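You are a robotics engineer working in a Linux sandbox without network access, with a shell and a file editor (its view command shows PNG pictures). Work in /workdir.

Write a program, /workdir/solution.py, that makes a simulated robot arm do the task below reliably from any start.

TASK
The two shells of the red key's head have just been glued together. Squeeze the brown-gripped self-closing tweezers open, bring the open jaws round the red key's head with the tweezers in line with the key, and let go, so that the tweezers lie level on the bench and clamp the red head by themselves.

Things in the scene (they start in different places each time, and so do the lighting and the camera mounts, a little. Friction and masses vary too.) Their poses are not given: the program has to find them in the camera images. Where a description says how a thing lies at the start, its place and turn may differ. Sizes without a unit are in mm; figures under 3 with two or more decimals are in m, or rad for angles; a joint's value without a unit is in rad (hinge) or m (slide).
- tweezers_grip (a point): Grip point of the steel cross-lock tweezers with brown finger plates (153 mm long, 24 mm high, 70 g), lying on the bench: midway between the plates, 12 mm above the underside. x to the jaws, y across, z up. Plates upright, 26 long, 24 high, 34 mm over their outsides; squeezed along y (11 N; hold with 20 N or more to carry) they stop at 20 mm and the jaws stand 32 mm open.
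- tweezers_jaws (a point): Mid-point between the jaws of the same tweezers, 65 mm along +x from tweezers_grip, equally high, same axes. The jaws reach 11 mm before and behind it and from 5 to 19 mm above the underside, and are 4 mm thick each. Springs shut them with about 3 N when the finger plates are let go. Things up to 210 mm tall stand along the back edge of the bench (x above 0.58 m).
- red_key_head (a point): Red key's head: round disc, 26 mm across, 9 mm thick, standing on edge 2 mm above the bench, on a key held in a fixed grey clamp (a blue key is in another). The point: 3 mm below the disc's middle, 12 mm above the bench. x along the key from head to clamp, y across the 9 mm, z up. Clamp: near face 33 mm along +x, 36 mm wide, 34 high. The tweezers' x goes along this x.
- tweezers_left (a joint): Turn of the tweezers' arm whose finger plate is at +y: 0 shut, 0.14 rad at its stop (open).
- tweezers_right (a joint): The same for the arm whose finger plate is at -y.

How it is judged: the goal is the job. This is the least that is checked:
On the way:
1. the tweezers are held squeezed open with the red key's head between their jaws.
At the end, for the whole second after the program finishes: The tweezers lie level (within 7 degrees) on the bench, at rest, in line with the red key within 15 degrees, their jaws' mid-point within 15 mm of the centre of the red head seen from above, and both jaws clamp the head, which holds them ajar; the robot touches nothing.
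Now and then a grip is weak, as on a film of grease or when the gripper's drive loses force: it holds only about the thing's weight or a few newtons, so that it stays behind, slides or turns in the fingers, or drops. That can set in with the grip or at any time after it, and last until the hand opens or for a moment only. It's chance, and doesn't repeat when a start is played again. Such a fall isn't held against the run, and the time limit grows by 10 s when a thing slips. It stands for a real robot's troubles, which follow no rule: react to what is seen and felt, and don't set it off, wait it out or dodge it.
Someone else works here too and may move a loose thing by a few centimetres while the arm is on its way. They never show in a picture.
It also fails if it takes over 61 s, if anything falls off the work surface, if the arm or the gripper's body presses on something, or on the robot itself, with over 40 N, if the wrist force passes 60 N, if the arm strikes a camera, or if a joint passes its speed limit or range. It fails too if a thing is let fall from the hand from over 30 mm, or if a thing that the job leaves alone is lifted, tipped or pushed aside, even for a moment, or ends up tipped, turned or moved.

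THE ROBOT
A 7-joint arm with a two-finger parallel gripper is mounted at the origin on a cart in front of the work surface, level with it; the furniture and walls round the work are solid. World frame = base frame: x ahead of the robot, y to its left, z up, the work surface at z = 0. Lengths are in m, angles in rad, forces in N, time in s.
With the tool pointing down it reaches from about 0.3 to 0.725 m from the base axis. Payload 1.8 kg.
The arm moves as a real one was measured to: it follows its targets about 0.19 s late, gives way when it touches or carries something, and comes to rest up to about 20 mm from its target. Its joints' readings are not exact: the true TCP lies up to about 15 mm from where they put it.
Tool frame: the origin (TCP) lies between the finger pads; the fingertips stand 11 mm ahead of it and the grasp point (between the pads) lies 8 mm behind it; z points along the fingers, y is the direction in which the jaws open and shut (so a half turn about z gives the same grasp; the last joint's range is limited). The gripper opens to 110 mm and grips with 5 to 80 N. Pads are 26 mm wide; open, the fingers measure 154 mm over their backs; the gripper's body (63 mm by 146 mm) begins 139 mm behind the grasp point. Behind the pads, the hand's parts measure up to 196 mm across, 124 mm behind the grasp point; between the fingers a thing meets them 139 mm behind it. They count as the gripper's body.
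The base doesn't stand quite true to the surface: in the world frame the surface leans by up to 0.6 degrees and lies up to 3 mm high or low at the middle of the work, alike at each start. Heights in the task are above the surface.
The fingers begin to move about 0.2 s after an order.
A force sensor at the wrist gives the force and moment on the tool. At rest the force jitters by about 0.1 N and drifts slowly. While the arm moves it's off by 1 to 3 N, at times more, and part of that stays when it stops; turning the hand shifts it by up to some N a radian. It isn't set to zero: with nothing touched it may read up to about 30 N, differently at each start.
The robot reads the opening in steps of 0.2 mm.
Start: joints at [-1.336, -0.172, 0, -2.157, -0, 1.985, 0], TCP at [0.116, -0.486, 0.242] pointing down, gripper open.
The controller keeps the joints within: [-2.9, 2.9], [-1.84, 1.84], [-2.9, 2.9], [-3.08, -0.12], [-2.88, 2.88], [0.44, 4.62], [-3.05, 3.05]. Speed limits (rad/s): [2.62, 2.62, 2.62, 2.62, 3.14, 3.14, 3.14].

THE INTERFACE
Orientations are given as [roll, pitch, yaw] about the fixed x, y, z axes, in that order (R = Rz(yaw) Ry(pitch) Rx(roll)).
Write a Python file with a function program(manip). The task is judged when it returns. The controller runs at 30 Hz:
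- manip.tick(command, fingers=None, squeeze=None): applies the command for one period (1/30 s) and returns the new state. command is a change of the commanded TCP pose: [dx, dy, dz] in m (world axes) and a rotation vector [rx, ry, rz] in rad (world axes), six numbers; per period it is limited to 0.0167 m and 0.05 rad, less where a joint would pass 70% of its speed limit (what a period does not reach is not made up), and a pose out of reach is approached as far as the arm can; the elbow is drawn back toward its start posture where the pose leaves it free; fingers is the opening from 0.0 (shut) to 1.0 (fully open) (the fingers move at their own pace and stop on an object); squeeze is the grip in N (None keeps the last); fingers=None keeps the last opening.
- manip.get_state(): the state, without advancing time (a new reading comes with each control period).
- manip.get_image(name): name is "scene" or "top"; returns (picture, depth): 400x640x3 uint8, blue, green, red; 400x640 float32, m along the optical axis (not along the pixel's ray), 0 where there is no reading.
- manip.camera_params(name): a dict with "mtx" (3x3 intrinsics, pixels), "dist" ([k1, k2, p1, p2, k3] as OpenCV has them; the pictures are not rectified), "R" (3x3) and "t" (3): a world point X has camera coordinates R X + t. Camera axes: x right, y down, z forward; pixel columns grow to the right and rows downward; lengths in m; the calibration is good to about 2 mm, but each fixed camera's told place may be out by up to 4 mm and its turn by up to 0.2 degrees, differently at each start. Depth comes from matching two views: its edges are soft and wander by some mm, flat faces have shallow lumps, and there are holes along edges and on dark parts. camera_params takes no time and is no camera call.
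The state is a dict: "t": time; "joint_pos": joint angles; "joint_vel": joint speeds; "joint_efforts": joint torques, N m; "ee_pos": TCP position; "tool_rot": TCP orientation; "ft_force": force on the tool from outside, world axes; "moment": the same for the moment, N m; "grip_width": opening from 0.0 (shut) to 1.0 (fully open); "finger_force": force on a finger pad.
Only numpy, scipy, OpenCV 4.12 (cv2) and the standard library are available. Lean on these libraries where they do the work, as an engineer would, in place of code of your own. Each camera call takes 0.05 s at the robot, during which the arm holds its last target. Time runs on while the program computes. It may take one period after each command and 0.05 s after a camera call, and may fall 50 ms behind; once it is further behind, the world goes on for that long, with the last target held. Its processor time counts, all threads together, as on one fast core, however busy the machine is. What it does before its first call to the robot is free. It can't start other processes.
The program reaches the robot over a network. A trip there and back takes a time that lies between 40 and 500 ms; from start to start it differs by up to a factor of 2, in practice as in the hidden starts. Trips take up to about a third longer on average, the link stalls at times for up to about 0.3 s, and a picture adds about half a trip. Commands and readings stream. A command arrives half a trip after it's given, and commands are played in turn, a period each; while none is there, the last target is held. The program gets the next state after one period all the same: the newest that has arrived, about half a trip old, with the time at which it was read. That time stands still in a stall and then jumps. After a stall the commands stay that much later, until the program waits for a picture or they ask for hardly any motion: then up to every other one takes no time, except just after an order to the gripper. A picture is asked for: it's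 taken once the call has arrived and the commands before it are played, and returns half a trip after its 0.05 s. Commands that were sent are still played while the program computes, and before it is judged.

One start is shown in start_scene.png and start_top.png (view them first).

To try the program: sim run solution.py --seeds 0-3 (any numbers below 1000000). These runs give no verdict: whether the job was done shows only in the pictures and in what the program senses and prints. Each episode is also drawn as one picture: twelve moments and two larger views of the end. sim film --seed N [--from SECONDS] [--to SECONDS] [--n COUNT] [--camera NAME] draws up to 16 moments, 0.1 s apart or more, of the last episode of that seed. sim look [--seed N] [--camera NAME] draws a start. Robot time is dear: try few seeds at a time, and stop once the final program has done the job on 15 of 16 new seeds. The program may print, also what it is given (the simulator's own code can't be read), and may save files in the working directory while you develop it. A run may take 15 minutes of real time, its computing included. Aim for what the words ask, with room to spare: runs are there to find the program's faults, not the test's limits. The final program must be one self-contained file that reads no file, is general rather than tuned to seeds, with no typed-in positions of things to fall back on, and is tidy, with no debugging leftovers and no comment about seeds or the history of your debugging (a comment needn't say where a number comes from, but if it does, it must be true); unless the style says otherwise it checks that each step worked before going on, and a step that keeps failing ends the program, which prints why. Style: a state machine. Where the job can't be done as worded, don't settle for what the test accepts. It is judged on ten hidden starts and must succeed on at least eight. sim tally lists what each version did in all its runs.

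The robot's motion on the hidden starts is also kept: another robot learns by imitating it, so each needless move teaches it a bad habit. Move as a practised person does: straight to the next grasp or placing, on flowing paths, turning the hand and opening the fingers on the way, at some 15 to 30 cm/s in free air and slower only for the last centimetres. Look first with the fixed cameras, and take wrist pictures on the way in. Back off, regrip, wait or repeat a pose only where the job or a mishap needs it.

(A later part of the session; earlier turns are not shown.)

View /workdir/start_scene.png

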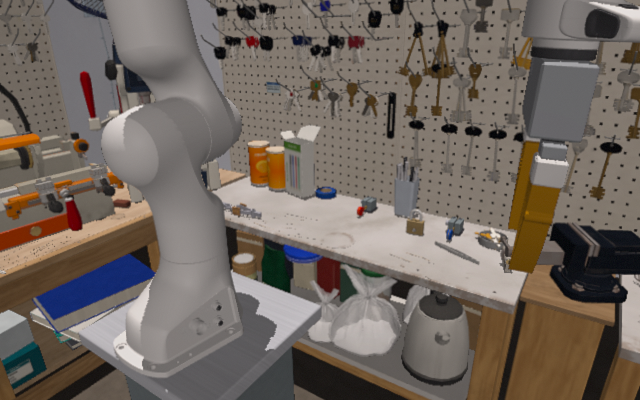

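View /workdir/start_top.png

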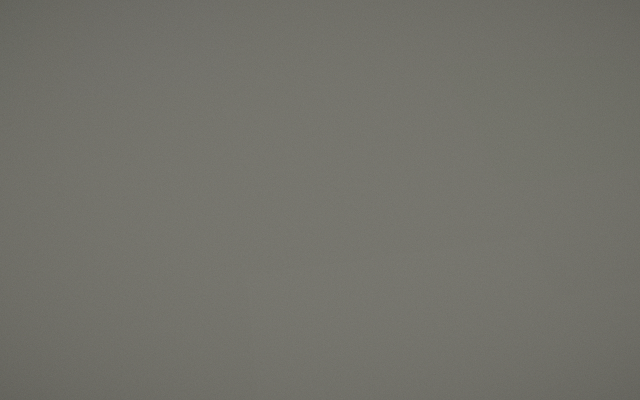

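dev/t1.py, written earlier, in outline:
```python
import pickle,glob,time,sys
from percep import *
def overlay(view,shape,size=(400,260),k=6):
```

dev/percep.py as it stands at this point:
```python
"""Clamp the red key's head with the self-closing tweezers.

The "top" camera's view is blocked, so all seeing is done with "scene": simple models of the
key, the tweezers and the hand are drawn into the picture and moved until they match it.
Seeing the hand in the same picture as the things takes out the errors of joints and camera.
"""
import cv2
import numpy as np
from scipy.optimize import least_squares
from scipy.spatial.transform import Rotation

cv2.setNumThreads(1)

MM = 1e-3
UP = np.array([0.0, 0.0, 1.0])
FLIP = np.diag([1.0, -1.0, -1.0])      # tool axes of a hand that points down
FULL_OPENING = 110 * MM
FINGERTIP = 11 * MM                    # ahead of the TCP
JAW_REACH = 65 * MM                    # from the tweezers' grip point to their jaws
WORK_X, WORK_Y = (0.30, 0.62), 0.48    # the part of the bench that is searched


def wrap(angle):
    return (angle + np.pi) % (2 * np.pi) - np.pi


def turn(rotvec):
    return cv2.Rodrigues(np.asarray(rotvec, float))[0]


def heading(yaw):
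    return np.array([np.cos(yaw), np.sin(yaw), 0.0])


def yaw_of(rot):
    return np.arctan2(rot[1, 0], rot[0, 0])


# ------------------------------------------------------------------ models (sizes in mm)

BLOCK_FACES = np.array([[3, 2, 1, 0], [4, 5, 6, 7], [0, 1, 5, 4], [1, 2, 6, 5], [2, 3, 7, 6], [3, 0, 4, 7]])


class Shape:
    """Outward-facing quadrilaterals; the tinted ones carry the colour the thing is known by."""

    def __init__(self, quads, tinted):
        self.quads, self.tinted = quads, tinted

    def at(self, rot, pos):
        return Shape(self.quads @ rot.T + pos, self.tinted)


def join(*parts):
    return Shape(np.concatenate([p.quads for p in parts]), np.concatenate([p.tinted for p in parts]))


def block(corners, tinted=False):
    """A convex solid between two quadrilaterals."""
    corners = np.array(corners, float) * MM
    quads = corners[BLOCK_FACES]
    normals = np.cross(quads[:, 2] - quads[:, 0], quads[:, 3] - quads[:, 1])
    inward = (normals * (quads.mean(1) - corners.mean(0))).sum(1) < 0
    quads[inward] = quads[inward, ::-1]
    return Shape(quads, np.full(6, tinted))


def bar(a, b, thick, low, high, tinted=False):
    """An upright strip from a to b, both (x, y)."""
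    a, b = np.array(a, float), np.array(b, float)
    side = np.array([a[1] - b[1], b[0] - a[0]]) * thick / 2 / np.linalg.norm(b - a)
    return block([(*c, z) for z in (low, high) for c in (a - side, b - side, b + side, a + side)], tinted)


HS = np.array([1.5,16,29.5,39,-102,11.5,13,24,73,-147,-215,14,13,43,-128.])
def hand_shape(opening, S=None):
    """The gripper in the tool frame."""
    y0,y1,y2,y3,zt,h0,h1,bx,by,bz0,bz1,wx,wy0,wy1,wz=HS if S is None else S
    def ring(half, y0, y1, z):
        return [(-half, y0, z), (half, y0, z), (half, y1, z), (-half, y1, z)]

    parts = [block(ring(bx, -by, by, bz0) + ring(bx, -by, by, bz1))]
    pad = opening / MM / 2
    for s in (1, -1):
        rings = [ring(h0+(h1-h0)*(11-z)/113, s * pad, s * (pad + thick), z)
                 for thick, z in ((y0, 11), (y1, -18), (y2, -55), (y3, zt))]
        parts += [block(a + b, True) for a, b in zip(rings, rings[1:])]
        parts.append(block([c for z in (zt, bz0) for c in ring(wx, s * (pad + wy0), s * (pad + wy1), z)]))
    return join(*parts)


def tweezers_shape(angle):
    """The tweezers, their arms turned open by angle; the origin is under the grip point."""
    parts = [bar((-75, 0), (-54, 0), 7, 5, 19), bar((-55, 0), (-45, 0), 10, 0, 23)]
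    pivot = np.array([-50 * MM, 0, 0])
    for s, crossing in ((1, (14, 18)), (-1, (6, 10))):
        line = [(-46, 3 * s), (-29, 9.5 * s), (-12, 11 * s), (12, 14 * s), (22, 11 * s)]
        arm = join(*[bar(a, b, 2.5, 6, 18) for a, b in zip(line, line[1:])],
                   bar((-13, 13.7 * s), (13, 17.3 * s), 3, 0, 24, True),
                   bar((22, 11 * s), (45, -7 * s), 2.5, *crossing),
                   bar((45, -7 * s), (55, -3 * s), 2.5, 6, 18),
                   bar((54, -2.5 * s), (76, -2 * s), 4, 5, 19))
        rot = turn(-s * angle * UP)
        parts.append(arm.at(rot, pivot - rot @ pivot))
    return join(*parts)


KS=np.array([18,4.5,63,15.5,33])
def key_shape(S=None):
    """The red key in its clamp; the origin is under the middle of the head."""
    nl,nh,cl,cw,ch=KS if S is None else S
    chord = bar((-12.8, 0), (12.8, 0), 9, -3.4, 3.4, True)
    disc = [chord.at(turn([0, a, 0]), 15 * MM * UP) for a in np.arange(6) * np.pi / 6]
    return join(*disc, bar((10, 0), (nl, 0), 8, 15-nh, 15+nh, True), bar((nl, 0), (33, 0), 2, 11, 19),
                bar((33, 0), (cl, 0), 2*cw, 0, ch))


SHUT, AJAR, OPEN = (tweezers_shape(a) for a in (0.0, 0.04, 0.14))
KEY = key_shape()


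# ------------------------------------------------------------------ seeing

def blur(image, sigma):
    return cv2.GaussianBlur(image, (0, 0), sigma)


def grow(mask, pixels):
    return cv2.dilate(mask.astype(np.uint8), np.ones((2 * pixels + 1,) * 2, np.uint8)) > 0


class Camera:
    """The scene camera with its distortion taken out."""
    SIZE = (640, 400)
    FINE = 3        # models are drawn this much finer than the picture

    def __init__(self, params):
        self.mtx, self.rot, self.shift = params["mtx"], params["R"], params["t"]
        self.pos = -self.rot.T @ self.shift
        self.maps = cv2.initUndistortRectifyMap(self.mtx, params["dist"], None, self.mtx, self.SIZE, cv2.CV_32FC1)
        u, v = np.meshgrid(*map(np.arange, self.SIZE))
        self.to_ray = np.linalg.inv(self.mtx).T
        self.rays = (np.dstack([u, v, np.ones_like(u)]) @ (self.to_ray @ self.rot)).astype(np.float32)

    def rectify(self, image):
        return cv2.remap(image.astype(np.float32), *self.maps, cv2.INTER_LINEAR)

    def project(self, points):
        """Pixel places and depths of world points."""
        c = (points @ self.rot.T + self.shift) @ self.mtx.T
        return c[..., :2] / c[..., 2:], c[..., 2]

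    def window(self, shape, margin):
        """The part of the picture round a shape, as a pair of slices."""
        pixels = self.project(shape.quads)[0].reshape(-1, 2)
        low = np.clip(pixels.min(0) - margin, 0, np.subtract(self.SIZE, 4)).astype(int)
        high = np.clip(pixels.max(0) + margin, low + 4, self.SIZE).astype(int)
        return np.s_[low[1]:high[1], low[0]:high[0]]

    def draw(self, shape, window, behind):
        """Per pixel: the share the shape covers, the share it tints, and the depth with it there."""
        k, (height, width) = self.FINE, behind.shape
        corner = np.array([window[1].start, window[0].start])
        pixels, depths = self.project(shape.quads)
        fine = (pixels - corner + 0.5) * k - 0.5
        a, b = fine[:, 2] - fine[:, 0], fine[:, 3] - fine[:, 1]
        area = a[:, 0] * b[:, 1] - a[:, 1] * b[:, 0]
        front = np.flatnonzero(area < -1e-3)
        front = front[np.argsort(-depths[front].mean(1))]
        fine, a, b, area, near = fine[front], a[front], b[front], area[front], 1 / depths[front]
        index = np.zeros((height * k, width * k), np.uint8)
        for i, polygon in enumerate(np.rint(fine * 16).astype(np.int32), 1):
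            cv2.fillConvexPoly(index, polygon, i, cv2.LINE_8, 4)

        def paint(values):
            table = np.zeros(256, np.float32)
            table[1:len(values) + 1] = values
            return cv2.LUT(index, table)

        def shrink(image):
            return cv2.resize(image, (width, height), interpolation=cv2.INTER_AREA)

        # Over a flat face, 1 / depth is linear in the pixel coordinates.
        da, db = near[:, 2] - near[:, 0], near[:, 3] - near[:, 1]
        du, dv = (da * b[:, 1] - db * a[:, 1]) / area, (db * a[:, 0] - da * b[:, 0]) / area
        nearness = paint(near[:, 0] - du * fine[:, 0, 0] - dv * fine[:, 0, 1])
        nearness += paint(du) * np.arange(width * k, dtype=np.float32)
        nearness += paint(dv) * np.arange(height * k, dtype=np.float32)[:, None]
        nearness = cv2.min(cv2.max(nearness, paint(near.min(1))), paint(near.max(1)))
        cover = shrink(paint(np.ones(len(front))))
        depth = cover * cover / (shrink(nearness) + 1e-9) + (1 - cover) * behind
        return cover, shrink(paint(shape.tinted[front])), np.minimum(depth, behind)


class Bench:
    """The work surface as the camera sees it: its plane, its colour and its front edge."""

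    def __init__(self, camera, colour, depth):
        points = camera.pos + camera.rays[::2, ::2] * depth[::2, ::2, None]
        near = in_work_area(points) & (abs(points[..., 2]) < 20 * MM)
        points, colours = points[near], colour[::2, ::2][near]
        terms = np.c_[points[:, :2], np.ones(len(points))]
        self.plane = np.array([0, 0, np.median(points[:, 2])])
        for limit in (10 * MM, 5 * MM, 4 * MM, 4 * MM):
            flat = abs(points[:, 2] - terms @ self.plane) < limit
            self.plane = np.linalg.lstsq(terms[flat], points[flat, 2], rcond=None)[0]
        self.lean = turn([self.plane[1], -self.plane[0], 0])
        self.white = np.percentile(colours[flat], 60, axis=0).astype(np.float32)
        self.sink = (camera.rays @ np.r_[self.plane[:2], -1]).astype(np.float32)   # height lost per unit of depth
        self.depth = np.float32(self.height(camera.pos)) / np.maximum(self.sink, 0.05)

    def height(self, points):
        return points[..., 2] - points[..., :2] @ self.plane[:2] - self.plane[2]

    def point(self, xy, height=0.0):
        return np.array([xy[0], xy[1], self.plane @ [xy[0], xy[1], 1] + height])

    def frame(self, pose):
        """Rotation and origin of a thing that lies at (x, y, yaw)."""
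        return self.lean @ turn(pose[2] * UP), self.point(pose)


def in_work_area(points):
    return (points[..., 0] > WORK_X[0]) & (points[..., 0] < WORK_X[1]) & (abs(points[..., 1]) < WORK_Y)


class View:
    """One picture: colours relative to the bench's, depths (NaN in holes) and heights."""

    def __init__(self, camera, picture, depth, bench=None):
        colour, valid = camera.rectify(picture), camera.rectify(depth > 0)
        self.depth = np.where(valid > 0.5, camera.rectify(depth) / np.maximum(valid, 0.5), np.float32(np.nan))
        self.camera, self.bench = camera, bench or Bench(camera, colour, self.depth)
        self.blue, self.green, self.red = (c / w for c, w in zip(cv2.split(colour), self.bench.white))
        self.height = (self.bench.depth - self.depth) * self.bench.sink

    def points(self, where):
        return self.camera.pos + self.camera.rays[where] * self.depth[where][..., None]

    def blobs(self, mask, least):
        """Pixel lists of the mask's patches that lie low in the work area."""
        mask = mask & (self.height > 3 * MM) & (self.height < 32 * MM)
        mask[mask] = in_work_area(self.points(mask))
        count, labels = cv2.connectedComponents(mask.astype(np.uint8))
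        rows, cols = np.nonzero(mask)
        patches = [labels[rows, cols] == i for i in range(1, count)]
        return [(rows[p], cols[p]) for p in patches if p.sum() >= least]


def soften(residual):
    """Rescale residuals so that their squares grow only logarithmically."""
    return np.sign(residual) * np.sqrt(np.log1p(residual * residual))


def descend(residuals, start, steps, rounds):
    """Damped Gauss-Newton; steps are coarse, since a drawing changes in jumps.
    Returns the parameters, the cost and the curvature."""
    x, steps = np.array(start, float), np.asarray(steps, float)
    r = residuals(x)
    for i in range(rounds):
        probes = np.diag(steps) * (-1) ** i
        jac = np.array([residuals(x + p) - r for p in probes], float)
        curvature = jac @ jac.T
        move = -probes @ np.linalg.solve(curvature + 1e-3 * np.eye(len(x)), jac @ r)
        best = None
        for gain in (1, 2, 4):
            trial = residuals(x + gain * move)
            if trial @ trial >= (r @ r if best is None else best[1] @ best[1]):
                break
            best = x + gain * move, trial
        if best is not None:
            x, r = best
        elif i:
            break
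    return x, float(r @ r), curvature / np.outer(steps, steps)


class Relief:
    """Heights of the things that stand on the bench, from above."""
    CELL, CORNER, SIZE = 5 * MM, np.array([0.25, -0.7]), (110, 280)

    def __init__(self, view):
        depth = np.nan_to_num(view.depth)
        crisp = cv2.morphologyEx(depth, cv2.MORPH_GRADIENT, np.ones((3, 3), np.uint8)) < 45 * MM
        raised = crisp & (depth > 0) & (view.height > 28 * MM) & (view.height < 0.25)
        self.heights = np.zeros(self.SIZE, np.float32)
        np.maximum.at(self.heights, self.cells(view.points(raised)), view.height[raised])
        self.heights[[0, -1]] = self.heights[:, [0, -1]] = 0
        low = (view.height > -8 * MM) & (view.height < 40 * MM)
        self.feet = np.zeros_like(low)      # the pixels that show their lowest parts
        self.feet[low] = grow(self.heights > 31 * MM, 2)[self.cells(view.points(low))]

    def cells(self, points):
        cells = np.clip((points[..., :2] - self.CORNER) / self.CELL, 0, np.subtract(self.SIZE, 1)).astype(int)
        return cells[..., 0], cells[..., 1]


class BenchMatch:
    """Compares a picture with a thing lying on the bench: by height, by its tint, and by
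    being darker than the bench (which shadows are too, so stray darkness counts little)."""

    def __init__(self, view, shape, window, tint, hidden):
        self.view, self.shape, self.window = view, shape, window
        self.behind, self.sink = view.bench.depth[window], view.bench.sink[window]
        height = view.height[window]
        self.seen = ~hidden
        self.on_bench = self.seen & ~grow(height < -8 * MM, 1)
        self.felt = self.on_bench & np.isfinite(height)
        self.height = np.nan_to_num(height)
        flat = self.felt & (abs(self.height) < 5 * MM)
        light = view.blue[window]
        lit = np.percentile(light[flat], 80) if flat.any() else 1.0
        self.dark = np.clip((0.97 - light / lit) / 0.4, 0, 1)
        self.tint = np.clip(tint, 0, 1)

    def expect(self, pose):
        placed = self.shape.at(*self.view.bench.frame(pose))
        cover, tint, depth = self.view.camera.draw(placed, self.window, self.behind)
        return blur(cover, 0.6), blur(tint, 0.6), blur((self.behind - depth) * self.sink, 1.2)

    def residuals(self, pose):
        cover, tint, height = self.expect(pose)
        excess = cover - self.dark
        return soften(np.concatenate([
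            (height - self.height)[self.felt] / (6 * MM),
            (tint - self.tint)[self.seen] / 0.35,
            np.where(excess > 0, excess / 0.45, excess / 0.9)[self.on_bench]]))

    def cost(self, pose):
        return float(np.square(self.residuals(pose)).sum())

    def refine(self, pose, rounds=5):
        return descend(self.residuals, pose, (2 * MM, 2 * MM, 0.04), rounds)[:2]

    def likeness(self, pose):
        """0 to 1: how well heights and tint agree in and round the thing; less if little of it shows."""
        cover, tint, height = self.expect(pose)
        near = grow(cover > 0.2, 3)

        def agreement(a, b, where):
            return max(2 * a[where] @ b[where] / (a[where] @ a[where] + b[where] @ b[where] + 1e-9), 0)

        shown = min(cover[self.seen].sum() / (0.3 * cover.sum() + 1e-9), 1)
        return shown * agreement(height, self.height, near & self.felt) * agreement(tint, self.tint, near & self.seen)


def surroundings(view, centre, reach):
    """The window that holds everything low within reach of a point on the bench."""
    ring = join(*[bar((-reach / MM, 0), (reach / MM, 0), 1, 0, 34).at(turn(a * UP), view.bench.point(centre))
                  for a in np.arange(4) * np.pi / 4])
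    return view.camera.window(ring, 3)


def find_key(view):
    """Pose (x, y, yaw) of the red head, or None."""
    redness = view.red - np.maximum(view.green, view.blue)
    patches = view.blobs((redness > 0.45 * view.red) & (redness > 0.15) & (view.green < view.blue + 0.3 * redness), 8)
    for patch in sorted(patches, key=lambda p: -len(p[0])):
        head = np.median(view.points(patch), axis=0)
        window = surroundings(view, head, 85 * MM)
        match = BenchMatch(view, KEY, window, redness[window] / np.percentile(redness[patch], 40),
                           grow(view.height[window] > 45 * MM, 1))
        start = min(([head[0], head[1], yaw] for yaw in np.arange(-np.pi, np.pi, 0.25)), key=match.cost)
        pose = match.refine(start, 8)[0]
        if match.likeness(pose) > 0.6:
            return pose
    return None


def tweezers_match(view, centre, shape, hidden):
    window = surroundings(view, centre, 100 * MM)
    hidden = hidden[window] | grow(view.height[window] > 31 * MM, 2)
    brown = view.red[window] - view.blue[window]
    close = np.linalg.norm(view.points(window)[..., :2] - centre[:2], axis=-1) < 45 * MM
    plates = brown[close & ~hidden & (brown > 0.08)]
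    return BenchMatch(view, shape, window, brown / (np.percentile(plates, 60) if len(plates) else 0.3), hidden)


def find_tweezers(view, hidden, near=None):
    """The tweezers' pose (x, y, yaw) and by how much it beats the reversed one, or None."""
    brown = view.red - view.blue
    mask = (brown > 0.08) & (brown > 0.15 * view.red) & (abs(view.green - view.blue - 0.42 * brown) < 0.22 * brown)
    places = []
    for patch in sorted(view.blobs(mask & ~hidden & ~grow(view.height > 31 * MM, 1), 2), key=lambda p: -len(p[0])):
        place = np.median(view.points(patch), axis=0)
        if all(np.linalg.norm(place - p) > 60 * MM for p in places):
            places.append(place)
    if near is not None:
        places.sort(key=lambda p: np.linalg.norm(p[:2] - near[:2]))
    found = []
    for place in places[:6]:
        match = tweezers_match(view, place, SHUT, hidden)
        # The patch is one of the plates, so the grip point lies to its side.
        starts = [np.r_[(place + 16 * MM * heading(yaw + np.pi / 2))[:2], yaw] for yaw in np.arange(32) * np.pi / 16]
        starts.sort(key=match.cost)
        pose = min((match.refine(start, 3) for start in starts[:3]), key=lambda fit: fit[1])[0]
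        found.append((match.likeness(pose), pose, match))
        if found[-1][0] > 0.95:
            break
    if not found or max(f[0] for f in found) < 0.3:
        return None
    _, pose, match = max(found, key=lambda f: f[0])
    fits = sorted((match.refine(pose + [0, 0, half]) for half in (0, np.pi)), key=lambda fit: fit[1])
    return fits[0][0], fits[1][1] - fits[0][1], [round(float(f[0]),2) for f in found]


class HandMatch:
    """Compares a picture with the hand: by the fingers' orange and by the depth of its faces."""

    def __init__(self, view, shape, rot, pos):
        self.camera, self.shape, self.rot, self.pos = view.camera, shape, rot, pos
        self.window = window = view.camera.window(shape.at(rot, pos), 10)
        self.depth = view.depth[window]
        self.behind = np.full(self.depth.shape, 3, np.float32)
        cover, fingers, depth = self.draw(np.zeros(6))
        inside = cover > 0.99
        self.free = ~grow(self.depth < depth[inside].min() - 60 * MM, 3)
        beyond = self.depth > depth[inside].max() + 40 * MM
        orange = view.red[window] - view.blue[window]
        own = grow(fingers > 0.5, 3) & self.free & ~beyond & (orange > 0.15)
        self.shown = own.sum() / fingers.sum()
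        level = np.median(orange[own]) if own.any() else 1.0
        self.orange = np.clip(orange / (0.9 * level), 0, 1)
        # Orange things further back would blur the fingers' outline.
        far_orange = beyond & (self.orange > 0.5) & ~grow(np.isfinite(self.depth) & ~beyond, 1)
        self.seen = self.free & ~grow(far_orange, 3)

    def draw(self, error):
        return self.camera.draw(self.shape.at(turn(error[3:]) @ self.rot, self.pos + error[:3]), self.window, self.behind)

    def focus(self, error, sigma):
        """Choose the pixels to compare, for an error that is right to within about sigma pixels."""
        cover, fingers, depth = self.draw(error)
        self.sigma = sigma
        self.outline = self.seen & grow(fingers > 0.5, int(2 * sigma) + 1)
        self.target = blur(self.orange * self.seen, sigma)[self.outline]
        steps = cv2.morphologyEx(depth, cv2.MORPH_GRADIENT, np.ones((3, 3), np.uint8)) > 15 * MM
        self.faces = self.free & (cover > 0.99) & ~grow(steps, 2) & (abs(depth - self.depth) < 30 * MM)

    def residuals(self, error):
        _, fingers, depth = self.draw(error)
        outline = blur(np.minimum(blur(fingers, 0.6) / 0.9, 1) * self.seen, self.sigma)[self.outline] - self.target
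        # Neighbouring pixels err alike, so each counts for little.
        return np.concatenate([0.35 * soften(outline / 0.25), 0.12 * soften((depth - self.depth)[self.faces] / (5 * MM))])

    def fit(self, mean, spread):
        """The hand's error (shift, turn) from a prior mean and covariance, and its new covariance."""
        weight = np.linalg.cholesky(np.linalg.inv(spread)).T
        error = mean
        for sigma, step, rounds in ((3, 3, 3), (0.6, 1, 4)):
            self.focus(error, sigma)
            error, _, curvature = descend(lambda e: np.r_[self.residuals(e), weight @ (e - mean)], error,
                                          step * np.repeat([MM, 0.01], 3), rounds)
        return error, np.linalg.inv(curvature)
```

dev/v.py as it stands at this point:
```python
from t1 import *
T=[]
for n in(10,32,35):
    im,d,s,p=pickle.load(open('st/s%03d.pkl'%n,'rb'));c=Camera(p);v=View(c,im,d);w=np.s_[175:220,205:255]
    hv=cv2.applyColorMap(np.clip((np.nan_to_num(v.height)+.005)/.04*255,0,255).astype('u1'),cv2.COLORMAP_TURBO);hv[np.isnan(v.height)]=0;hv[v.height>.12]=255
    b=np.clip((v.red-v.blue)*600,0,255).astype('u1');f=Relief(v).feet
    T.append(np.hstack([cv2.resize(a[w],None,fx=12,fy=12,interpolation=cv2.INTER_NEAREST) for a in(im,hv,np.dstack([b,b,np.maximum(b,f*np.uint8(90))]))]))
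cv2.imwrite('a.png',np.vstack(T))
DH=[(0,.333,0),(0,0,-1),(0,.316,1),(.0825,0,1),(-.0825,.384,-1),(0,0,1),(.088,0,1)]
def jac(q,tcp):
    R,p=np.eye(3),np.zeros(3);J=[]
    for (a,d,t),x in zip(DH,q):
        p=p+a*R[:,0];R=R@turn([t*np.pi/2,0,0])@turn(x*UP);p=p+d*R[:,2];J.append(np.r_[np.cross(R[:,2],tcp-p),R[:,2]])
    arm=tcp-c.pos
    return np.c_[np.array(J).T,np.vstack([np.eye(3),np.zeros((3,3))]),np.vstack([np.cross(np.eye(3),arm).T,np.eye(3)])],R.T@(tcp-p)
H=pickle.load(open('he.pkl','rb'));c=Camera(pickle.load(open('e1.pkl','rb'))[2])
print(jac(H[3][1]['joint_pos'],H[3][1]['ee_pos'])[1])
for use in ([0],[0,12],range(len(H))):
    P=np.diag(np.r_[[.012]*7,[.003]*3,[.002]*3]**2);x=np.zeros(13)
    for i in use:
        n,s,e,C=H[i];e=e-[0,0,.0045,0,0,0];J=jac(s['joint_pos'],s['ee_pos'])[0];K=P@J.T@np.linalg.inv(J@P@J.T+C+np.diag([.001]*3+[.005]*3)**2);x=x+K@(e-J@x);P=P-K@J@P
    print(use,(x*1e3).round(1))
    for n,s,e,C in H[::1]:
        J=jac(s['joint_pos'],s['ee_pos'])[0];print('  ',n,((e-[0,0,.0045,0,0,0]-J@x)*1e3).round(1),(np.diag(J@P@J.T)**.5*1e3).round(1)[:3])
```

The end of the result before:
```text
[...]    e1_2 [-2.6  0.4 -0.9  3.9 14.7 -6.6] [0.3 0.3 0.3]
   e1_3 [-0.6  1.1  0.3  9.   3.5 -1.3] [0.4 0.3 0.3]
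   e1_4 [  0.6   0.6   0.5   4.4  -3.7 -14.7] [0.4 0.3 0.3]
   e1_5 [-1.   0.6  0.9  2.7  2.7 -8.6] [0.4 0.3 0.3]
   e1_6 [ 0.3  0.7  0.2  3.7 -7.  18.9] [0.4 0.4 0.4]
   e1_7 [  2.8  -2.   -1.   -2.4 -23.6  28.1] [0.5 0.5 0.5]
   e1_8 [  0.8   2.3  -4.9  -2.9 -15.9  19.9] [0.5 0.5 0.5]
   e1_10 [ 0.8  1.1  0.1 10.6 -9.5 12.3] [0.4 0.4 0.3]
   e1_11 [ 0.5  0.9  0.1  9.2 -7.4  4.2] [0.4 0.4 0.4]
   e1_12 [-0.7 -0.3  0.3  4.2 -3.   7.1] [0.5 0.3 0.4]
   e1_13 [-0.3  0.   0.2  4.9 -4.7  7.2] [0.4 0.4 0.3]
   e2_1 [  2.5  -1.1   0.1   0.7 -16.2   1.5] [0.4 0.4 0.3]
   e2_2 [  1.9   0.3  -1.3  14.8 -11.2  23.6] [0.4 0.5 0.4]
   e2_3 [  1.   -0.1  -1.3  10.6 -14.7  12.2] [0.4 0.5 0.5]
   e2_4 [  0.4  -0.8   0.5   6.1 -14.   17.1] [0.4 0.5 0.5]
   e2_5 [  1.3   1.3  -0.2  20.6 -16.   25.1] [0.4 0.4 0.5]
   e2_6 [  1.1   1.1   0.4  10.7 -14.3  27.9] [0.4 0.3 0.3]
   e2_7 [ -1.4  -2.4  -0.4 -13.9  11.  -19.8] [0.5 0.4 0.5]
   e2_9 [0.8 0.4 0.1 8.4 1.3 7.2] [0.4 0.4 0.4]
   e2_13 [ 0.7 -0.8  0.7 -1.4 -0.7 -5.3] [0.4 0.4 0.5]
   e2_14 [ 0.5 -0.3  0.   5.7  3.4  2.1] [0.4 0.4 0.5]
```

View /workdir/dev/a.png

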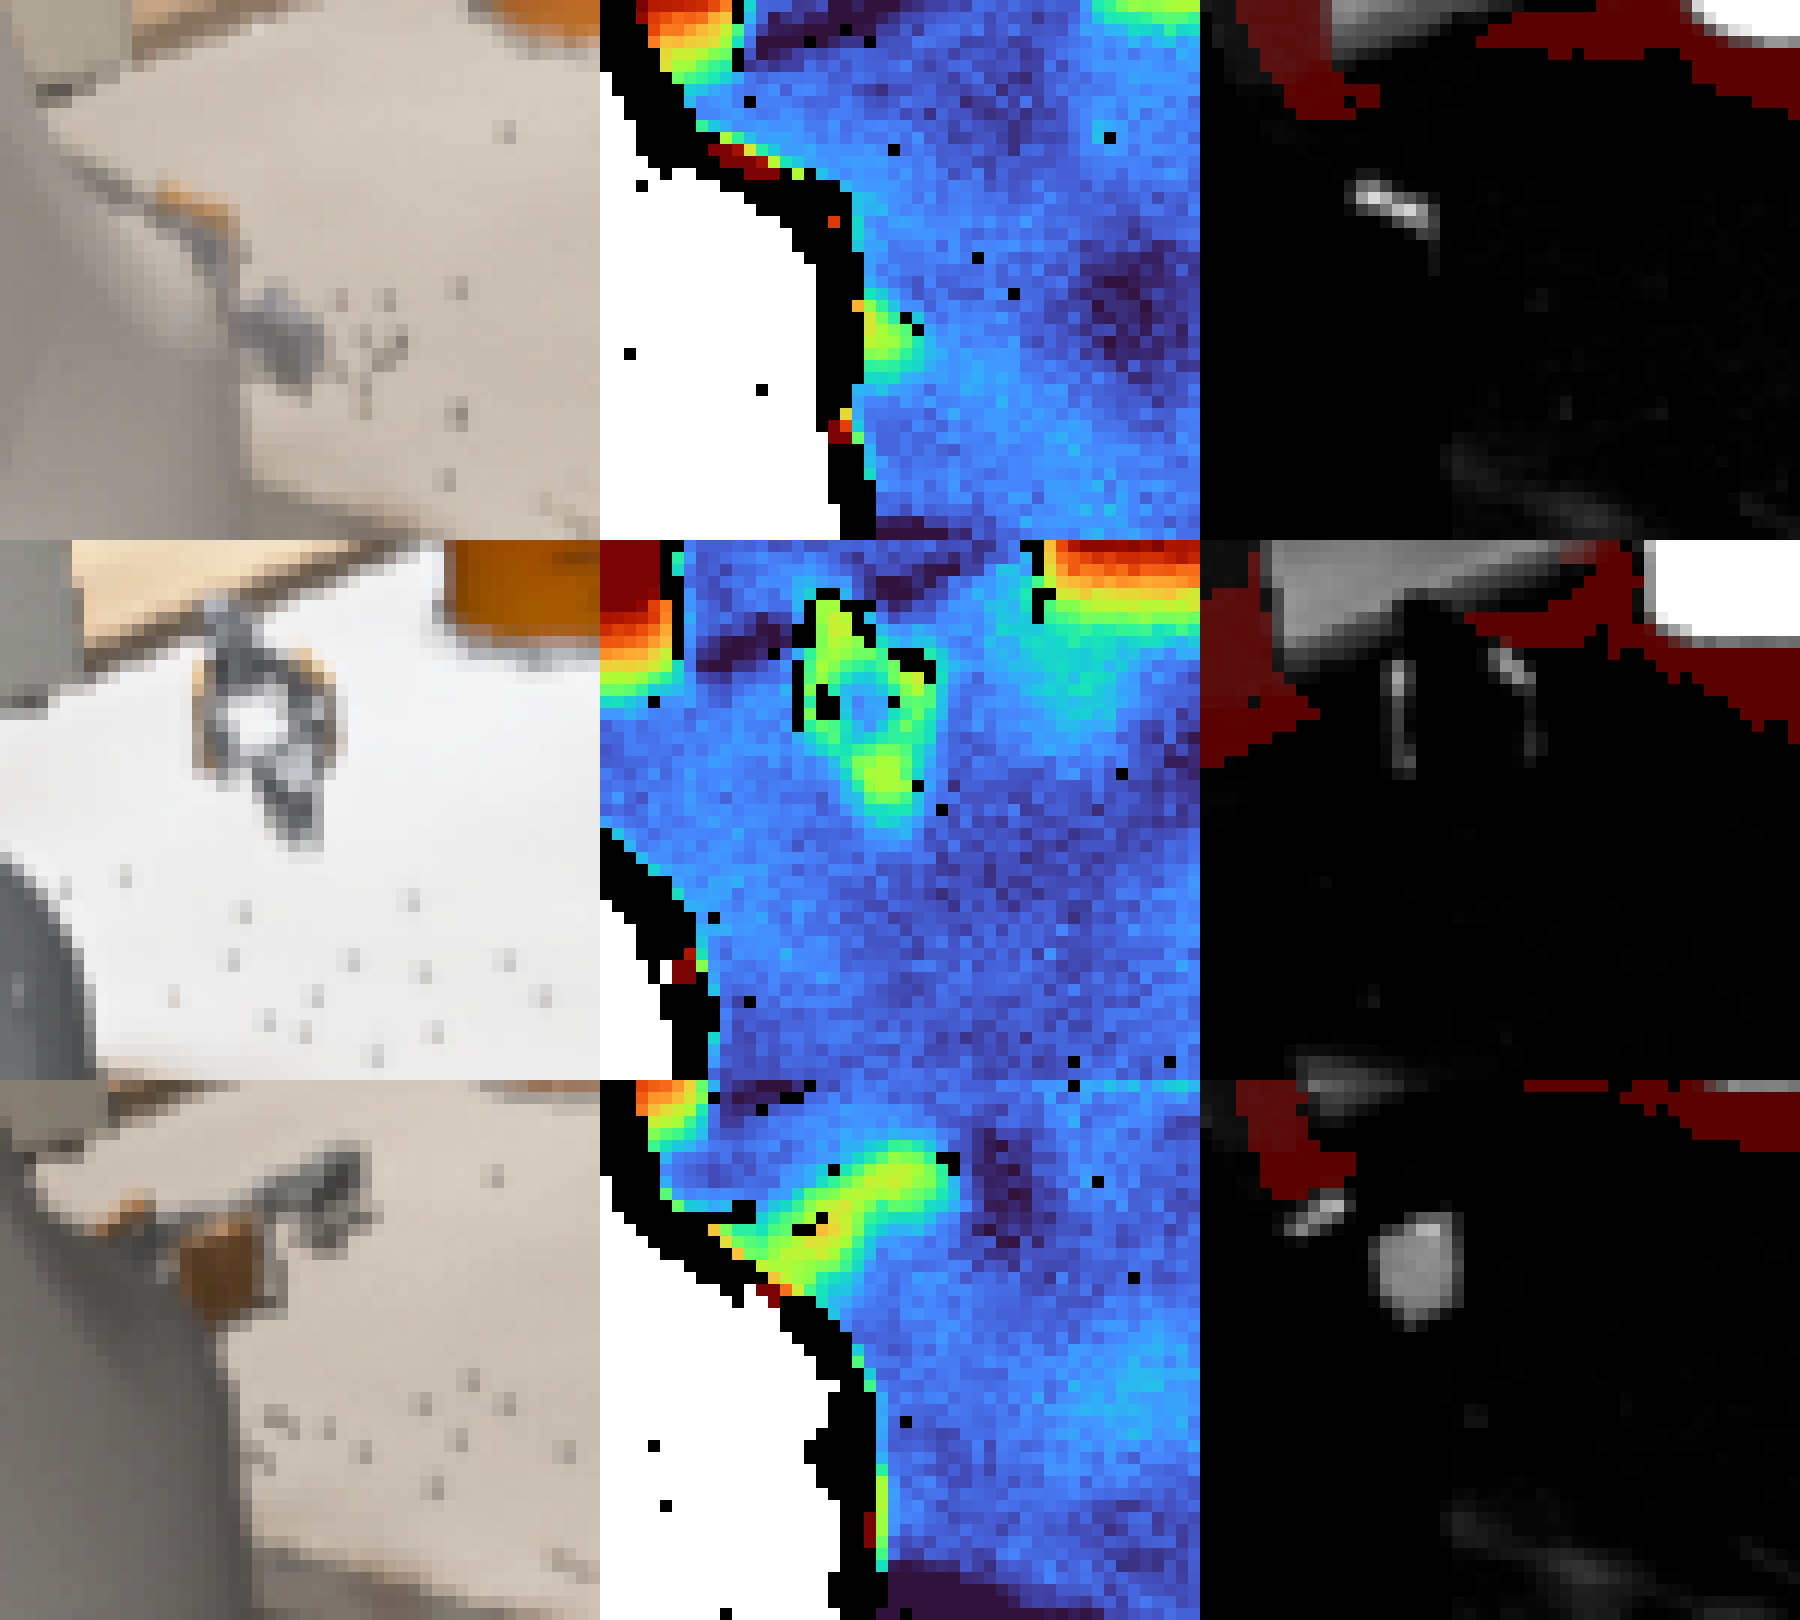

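```bash
cd /workdir/dev; python3 - <<'E'
s=open('percep.py').read()
i=s.index('HS = np.array');j=s.index('def tweezers_shape')
s=s[:i]+'''def hand_shape(opening):
    """The gripper in the tool frame."""
    def ring(half, y0, y1, z):
        return [(-half, y0, z), (half, y0, z), (half, y1, z), (-half, y1, z)]

    parts = [block(ring(24.8, -73, 73, -147) + ring(24.8, -73, 73, -218))]
    pad = opening / MM / 2
    for s in (1, -1):
        rings = [ring(12.3, s * pad, s * (pad + thick), z) for thick, z in ((1.5, 11), (19.3, -22.5), (33, -59.5), (40, -107))]
        parts += [block(a + b, True) for a, b in zip(rings, rings[1:])]
        parts.append(block([c for z in (-107, -147) for c in ring(14.5, s * (pad + 13), s * (pad + 43), z)]))
    return join(*parts)


'''+s[j:]
i=s.index('KS=np');j=s.index('SHUT, AJAR')
s=s[:i]+'''def key_shape():
    """The red key in its clamp; the origin is under the middle of the head."""
    chord = bar((-12.8, 0), (12.8, 0), 9, -3.4, 3.4, True)
    disc = [chord.at(turn([0, a, 0]), 15 * MM * UP) for a in np.arange(6) * np.pi / 6]
    return join(*disc, bar((10, 0), (18, 0), 8, 10.5, 19.5, True), bar((18, 0), (33, 0), 2, 11, 19),
                bar((33, 0), (63, 0), 31, 0, 33), bar((48, 15), (48, 22), 7, 22, 29))


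'''+s[j:]
s=s.replace('''        self.height = (self.bench.depth - self.depth) * self.bench.sink
''','''        self.height = (self.bench.depth - self.depth) * self.bench.sink
        # The robot and tall things hide the bench; they spoil depths further out than colours.
        self.tall = grow(self.height > 31 * MM, 2)
        far_above = self.height > 0.12
        self.covered = grow(far_above, 1) | self.tall & ~grow(far_above, 7)
''')
i=s.index('    def blobs(');j=s.index('def soften')
s=s[:i]+'''    def places(self, mask, least):
        """The mask's patches on low things in the work area, largest first, as (pixels, middle)."""
        mask = mask & ~(self.height < 3 * MM) & ~self.covered
        rows, cols = np.nonzero(mask)
        depth = self.bench.depth[mask] - 16 * MM / np.maximum(self.bench.sink[mask], 0.05)
        points = self.camera.pos + self.camera.rays[mask] * depth[:, None]
        labels = cv2.connectedComponents(mask.astype(np.uint8))[1][mask]
        patches = [labels == i for i in np.unique(labels[in_work_area(points)])]
        patches = sorted((p for p in patches if p.sum() >= least), key=np.sum, reverse=True)
        return [((rows[p], cols[p]), points[p].mean(0)) for p in patches]


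'''+s[j:]
s=s.replace('''        self.seen = ~hidden
        self.on_bench = self.seen & ~grow(height < -8 * MM, 1)
        self.felt = self.on_bench & np.isfinite(height)
''','''        self.seen = ~hidden
        self.on_bench = self.seen & ~grow(height < -8 * MM, 1)
        self.felt = self.on_bench & np.isfinite(height) & ~grow(height > top, 2)
''').replace("def __init__(self, view, shape, window, tint, hidden):","def __init__(self, view, shape, window, tint, hidden, top):")
s=s.replace('''    patches = view.blobs((redness > 0.45 * view.red) & (redness > 0.15) & (view.green < view.blue + 0.3 * redness), 8)
    for patch in sorted(patches, key=lambda p: -len(p[0])):
        head = np.median(view.points(patch), axis=0)
''','''    red = (redness > 0.45 * view.red) & (redness > 0.15) & (view.green < view.blue + 0.3 * redness)
    for patch, head in view.places(red, 4):
''').replace("grow(view.height[window] > 45 * MM, 1))","grow(view.height[window] > 45 * MM, 1), 45 * MM)")
i=s.index('def tweezers_match');j=s.index('    if near is not None')
s=s[:i]+'''def tweezers_match(view, centre, shape, hidden):
    window = surroundings(view, centre, 100 * MM)
    hidden = hidden[window] | view.covered[window] | (abs(view.points(window)[..., 1]) > WORK_Y)
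    brown = view.red[window] - view.blue[window]
    plates = brown[~hidden & (brown > 0.08)]
    return BenchMatch(view, shape, window, brown / (np.percentile(plates, 60) if len(plates) else 0.3), hidden, 31 * MM)


def find_tweezers(view, hidden, near=None):
    """The tweezers' pose (x, y, yaw) and by how much it beats the reversed one, or None."""
    brown = view.red - view.blue
    mask = (brown > 0.08) & (brown > 0.15 * view.red) & (abs(view.green - view.blue - 0.42 * brown) < 0.22 * brown)
    places = []
    for _, place in view.places(mask & ~hidden, 2):
        if all(np.linalg.norm(place - p) > 60 * MM for p in places):
            places.append(place)
'''+s[j:]
s=s.replace("(0.30, 0.62), 0.48","(0.30, 0.60), 0.46").replace("(0.3 * cover.sum()","(0.2 * cover.sum()")
s=s.replace("(view.height > 28 * MM) & (view.height < 0.25)","(view.height > 9 * MM) & (view.height < 0.25)")
s=s.replace('''        starts = [np.r_[(place + 16 * MM * heading(yaw + np.pi / 2))[:2], yaw] for yaw in np.arange(32) * np.pi / 16]
''','''        starts = [np.r_[(place + 16 * MM * heading(yaw + np.pi / 2))[:2], yaw] for yaw in np.arange(32) * np.pi / 16]
''')
open('percep.py','w').write(s)
E
export OMP_NUM_THREADS=1 OPENBLAS_NUM_THREADS=1; python3 t1.py | cut -c1-150; cat > v.py <<'E'
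from t1 import *
T=[]
for n in(30,37,43,47,10,33):
    im,d,s,p=pickle.load(open('st/s%03d.pkl'%n,'rb'));c=Camera(p);v=View(c,im,d);H=Relief(v).heights
    o=cv2.applyColorMap((H[::-1,::-1]/.25*255).astype('u1'),cv2.COLORMAP_TURBO)[10:100,35:245];o=cv2.resize(o,None,fx=4.5,fy=4.5,interpolation=cv2.INTER_NEAREST);o[int((.75-.58)*900),::3]=255;T.append(o)
    print(n,[(h,round(.25+.005*np.nonzero(H[:,50:235]>h)[0].min(),3)) for h in(.1,.13,.15,.17,.19)])
    print(' ',[ (round(H[i,50:235].max(),3)) for i in range(40,76,2)])
sheet(T,2,'b.png')
E
python3 v.py | sed 's/np.float..//g'
```

View /workdir/dev/b.png

```text
s000 [ 0.48  -0.221  0.129] (array([0.433, 0.378, 9.003]), 28, [0.9, 0.5, 0.03, 0.0, 0.09, 0.07]) 0.03 0.02 0.26 0.10 [ -0.4   6.4  -4.1  33.3  -8.1 -
s008 [ 0.523  0.08  -0.145] (array([0.419, 0.308, 7.293]), 101, [0.23, 0.66, 0.06, 0.06, 0.02, 0.12]) 0.02 0.02 0.27 0.10 [  4.4  10.4  -4.4  28.7  -9
s010 [ 0.51  -0.17   0.213] (array([0.4  , 0.353, 4.419]), 20, [0.36, 0.0, 0.55, 0.0, 0.07]) 0.01 0.02 0.21 0.10 [  1.5  10.6  -2.8  34.1 -14.2 -32.5]
s011 [ 0.45   0.034 -0.321] (array([0.449, 0.384, 9.176]), 35, [0.88, 0.01, 0.21, 0.0, 0.0]) 0.02 0.02 0.25 0.09 [  2.2   9.5  -7.7  28.8  -9.6 -24.3]
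s020 [0.455 0.125 0.286] (array([0.46 , 0.286, 4.005]), 49, [0.38, 0.76, 0.03, 0.01, 0.21, 0.18]) 0.01 0.02 0.23 0.10 [ -0.1   6.4  -2.9  30.2 -16.7 -
s021 [ 0.484  0.171 -0.306] (array([0.456, 0.401, 5.871]), 46, [0.9, 0.45, 0.22, 0.09, 0.05, 0.0]) 0.01 0.02 0.25 0.09 [  3.5   9.4  -0.8  35.2 -11.5 
s022 [ 0.446 -0.013  0.182] (array([0.477, 0.144, 0.315]), 96, [0.2, 0.81, 0.0, 0.11]) 0.01 0.02 0.15 0.09 [  1.6   9.6  -9.   29.9 -11.9 -23.2]
s025 [ 0.388 -0.23   0.146] (array([0.431, 0.261, 0.537]), 52, [0.86, 0.39, 0.02, 0.2, 0.0]) 0.01 0.02 0.22 0.10 [  0.1   5.7  -8.5  31.8 -12.8 -33.2]
s028 [ 0.485 -0.044  0.25 ] (array([0.41 , 0.245, 7.419]), 94, [0.77, 0.44, 0.27, 0.0, 0.16]) 0.01 0.02 0.23 0.10 [  2.4  10.7  -8.8  30.8  -5.6 -30.5
s030 [ 0.57  -0.007 -0.33 ] (array([0.449, 0.172, 8.653]), 93, [0.86, 0.04, 0.22, 0.01, 0.13, 0.11]) 0.01 0.02 0.24 0.09 [  4.4  11.4  -5.7  33.6 -10.
s032 [0.489 0.117 0.046] (array([0.505, 0.401, 4.03 ]), 46, [0.25, 0.0, 0.2, 0.8, 0.17, 0.19]) 0.01 0.02 0.25 0.10 [  2.4  10.6  -6.4  28.1 -12.5 -31.
s033 [ 0.417 -0.176  0.008] (array([0.506, 0.269, 5.291]), 104, [0.92, 0.08, 0.15, 0.01, 0.13, 0.05]) 0.01 0.02 0.23 0.09 [  2.6   5.7  -5.4  31.8 -10
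s035 [0.414 0.077 0.223] (array([0.428, 0.365, 0.125]), 12, [0.89, 0.41, 0.22, 0.0]) 0.01 0.02 0.18 0.08 [  2.6   5.6  -4.5  31.  -13.2 -30.9]
s037 [ 0.46  -0.301 -0.299] (array([0.523, 0.198, 5.106]), 70, [0.88, 0.15, 0.14, 0.09]) 0.01 0.02 0.17 0.10 [  5.2  11.   -8.2  25.7  -3.6 -30.1]
s042 [ 0.494 -0.164  0.134] (array([0.472, 0.275, 0.211]), 73, [0.88, 0.24, 0.46, 0.0, 0.06, 0.0]) 0.01 0.02 0.27 0.10 [  4.5   8.8  -5.5  26.1  -9.6 
s043 [ 0.463 -0.148 -0.13 ] (array([0.533, 0.154, 5.468]), 16, [0.87, 0.32, 0.23, 0.04]) 0.01 0.02 0.18 0.08 [  5.3  10.8  -4.   34.7 -14.5 -26.5]
s044 [ 0.454 -0.199 -0.11 ] (array([0.435, 0.185, 4.597]), 137, [0.91, 0.24, 0.32, 0.25, 0.0, 0.0]) 0.01 0.02 0.26 0.09 [  5.3   8.5  -3.9  33.4 -15.1
s045 [0.512 0.088 0.057] (array([0.459, 0.296, 0.325]), 48, [0.02, 0.88, 0.33, 0.23, 0.22]) 0.01 0.02 0.22 0.10 [  1.7  13.7  -5.3  28.2  -7.3 -27. ]
s047 [ 0.452 -0.293  0.212] (array([0.517, 0.324, 4.516]), 132, [0.89, 0.41, 0.42, 0.0, 0.09, 0.1]) 0.01 0.02 0.22 0.10 [  2.4  10.1  -4.7  29.4  -9.6
s050 [ 0.43  -0.146  0.009] (array([0.433, 0.387, 0.445]), 41, [0.37, 0.0, 0.84, 0.14, 0.23, 0.05]) 0.01 0.02 0.25 0.10 [  3.   12.3  -6.7  29.   -9.4
s052 [ 0.497 -0.129 -0.329] (array([0.462, 0.292, 5.814]), 82, [0.93, 0.44, 0.0, 0.1, 0.0, 0.19]) 0.01 0.02 0.22 0.10 [  0.6  10.1  -5.1  27.5 -15.1 -
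s056 [ 0.526 -0.201 -0.053] (array([0.42 , 0.287, 5.555]), 87, [0.94, 0.33, 0.21]) 0.01 0.02 0.13 0.08 [  4.9   9.2  -3.7  36.  -16.4 -28.5]
s059 [0.4   0.129 0.26 ] (array([0.421, 0.277, 4.204]), 110, [0.39, 0.89, 0.2, 0.35, 0.03, 0.01]) 0.01 0.02 0.25 0.10 [  1.6   8.4  -6.4  29.9 -11.3 -
s060 [ 0.43  -0.215  0.304] (array([0.482, 0.139, 0.55 ]), 43, [0.46, 0.77, 0.11, 0.0, 0.03, 0.02]) 0.02 0.02 0.28 0.11 [  3.5   9.   -7.5  29.  -10.7
s065 [ 0.468 -0.013 -0.338] (array([0.47 , 0.389, 6.232]), 47, [0.84, 0.03, 0.24]) 0.01 0.02 0.15 0.08 [  5.5  11.6  -6.6  31.4  -8.  -26.3]
s067 [ 0.49 -0.13 -0.14] (array([0.444, 0.247, 6.117]), 65, [0.83, 0.07, 0.35, 0.25, 0.2, 0.05]) 0.01 0.02 0.27 0.10 [  1.8   9.7  -8.7  28.3 -12.8 -2
30 [(0.1, (0.565)), (0.13, (0.565)), (0.15, (0.565)), (0.17, (0.565)), (0.19, (0.565))]
  [(0.019), (0.018), (0.018), (0.042), (0.044), (0.044), (0.018), (0.018), (0.02), (0.023), (0.024), (0.023), (0.232), (0.238), (0.241), (0.241), (0.25), (0.25)]
37 [(0.1, (0.57)), (0.13, (0.57)), (0.15, (0.57)), (0.17, (0.57)), (0.19, (0.57))]
  [(0.076), (0.025), (0.02), (0.052), (0.054), (0.035), (0.036), (0.033), (0.03), (0.024), (0.017), (0.013), (0.237), (0.241), (0.249), (0.25), (0.25), (0.25)]
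43 [(0.1, (0.575)), (0.13, (0.575)), (0.15, (0.575)), (0.17, (0.575)), (0.19, (0.575))]
  [(0.074), (0.073), (0.068), (0.078), (0.08), (0.07), (0.034), (0.034), (0.032), (0.029), (0.022), (0.021), (0.091), (0.245), (0.25), (0.249), (0.249), (0.249)]
47 [(0.1, (0.565)), (0.13, (0.565)), (0.15, (0.565)), (0.17, (0.565)), (0.19, (0.565))]
  [(0.077), (0.074), (0.053), (0.059), (0.059), (0.034), (0.035), (0.034), (0.034), (0.018), (0.022), (0.02), (0.236), (0.237), (0.239), (0.241), (0.25), (0.249)]
10 [(0.1, (0.565)), (0.13, (0.565)), (0.15, (0.565)), (0.17, (0.565)), (0.19, (0.565))]
  [(0.068), (0.0), (0.0), (0.072), (0.062), (0.026), (0.022), (0.022), (0.022), (0.032), (0.033), (0.058), (0.247), (0.244), (0.244), (0.25), (0.25), (0.25)]
33 [(0.1, (0.565)), (0.13, (0.565)), (0.15, (0.565)), (0.17, (0.565)), (0.19, (0.565))]
  [(0.074), (0.073), (0.034), (0.06), (0.06), (0.033), (0.018), (0.017), (0.011), (0.011), (0.0), (0.0), (0.241), (0.249), (0.249), (0.247), (0.25), (0.25)]
```

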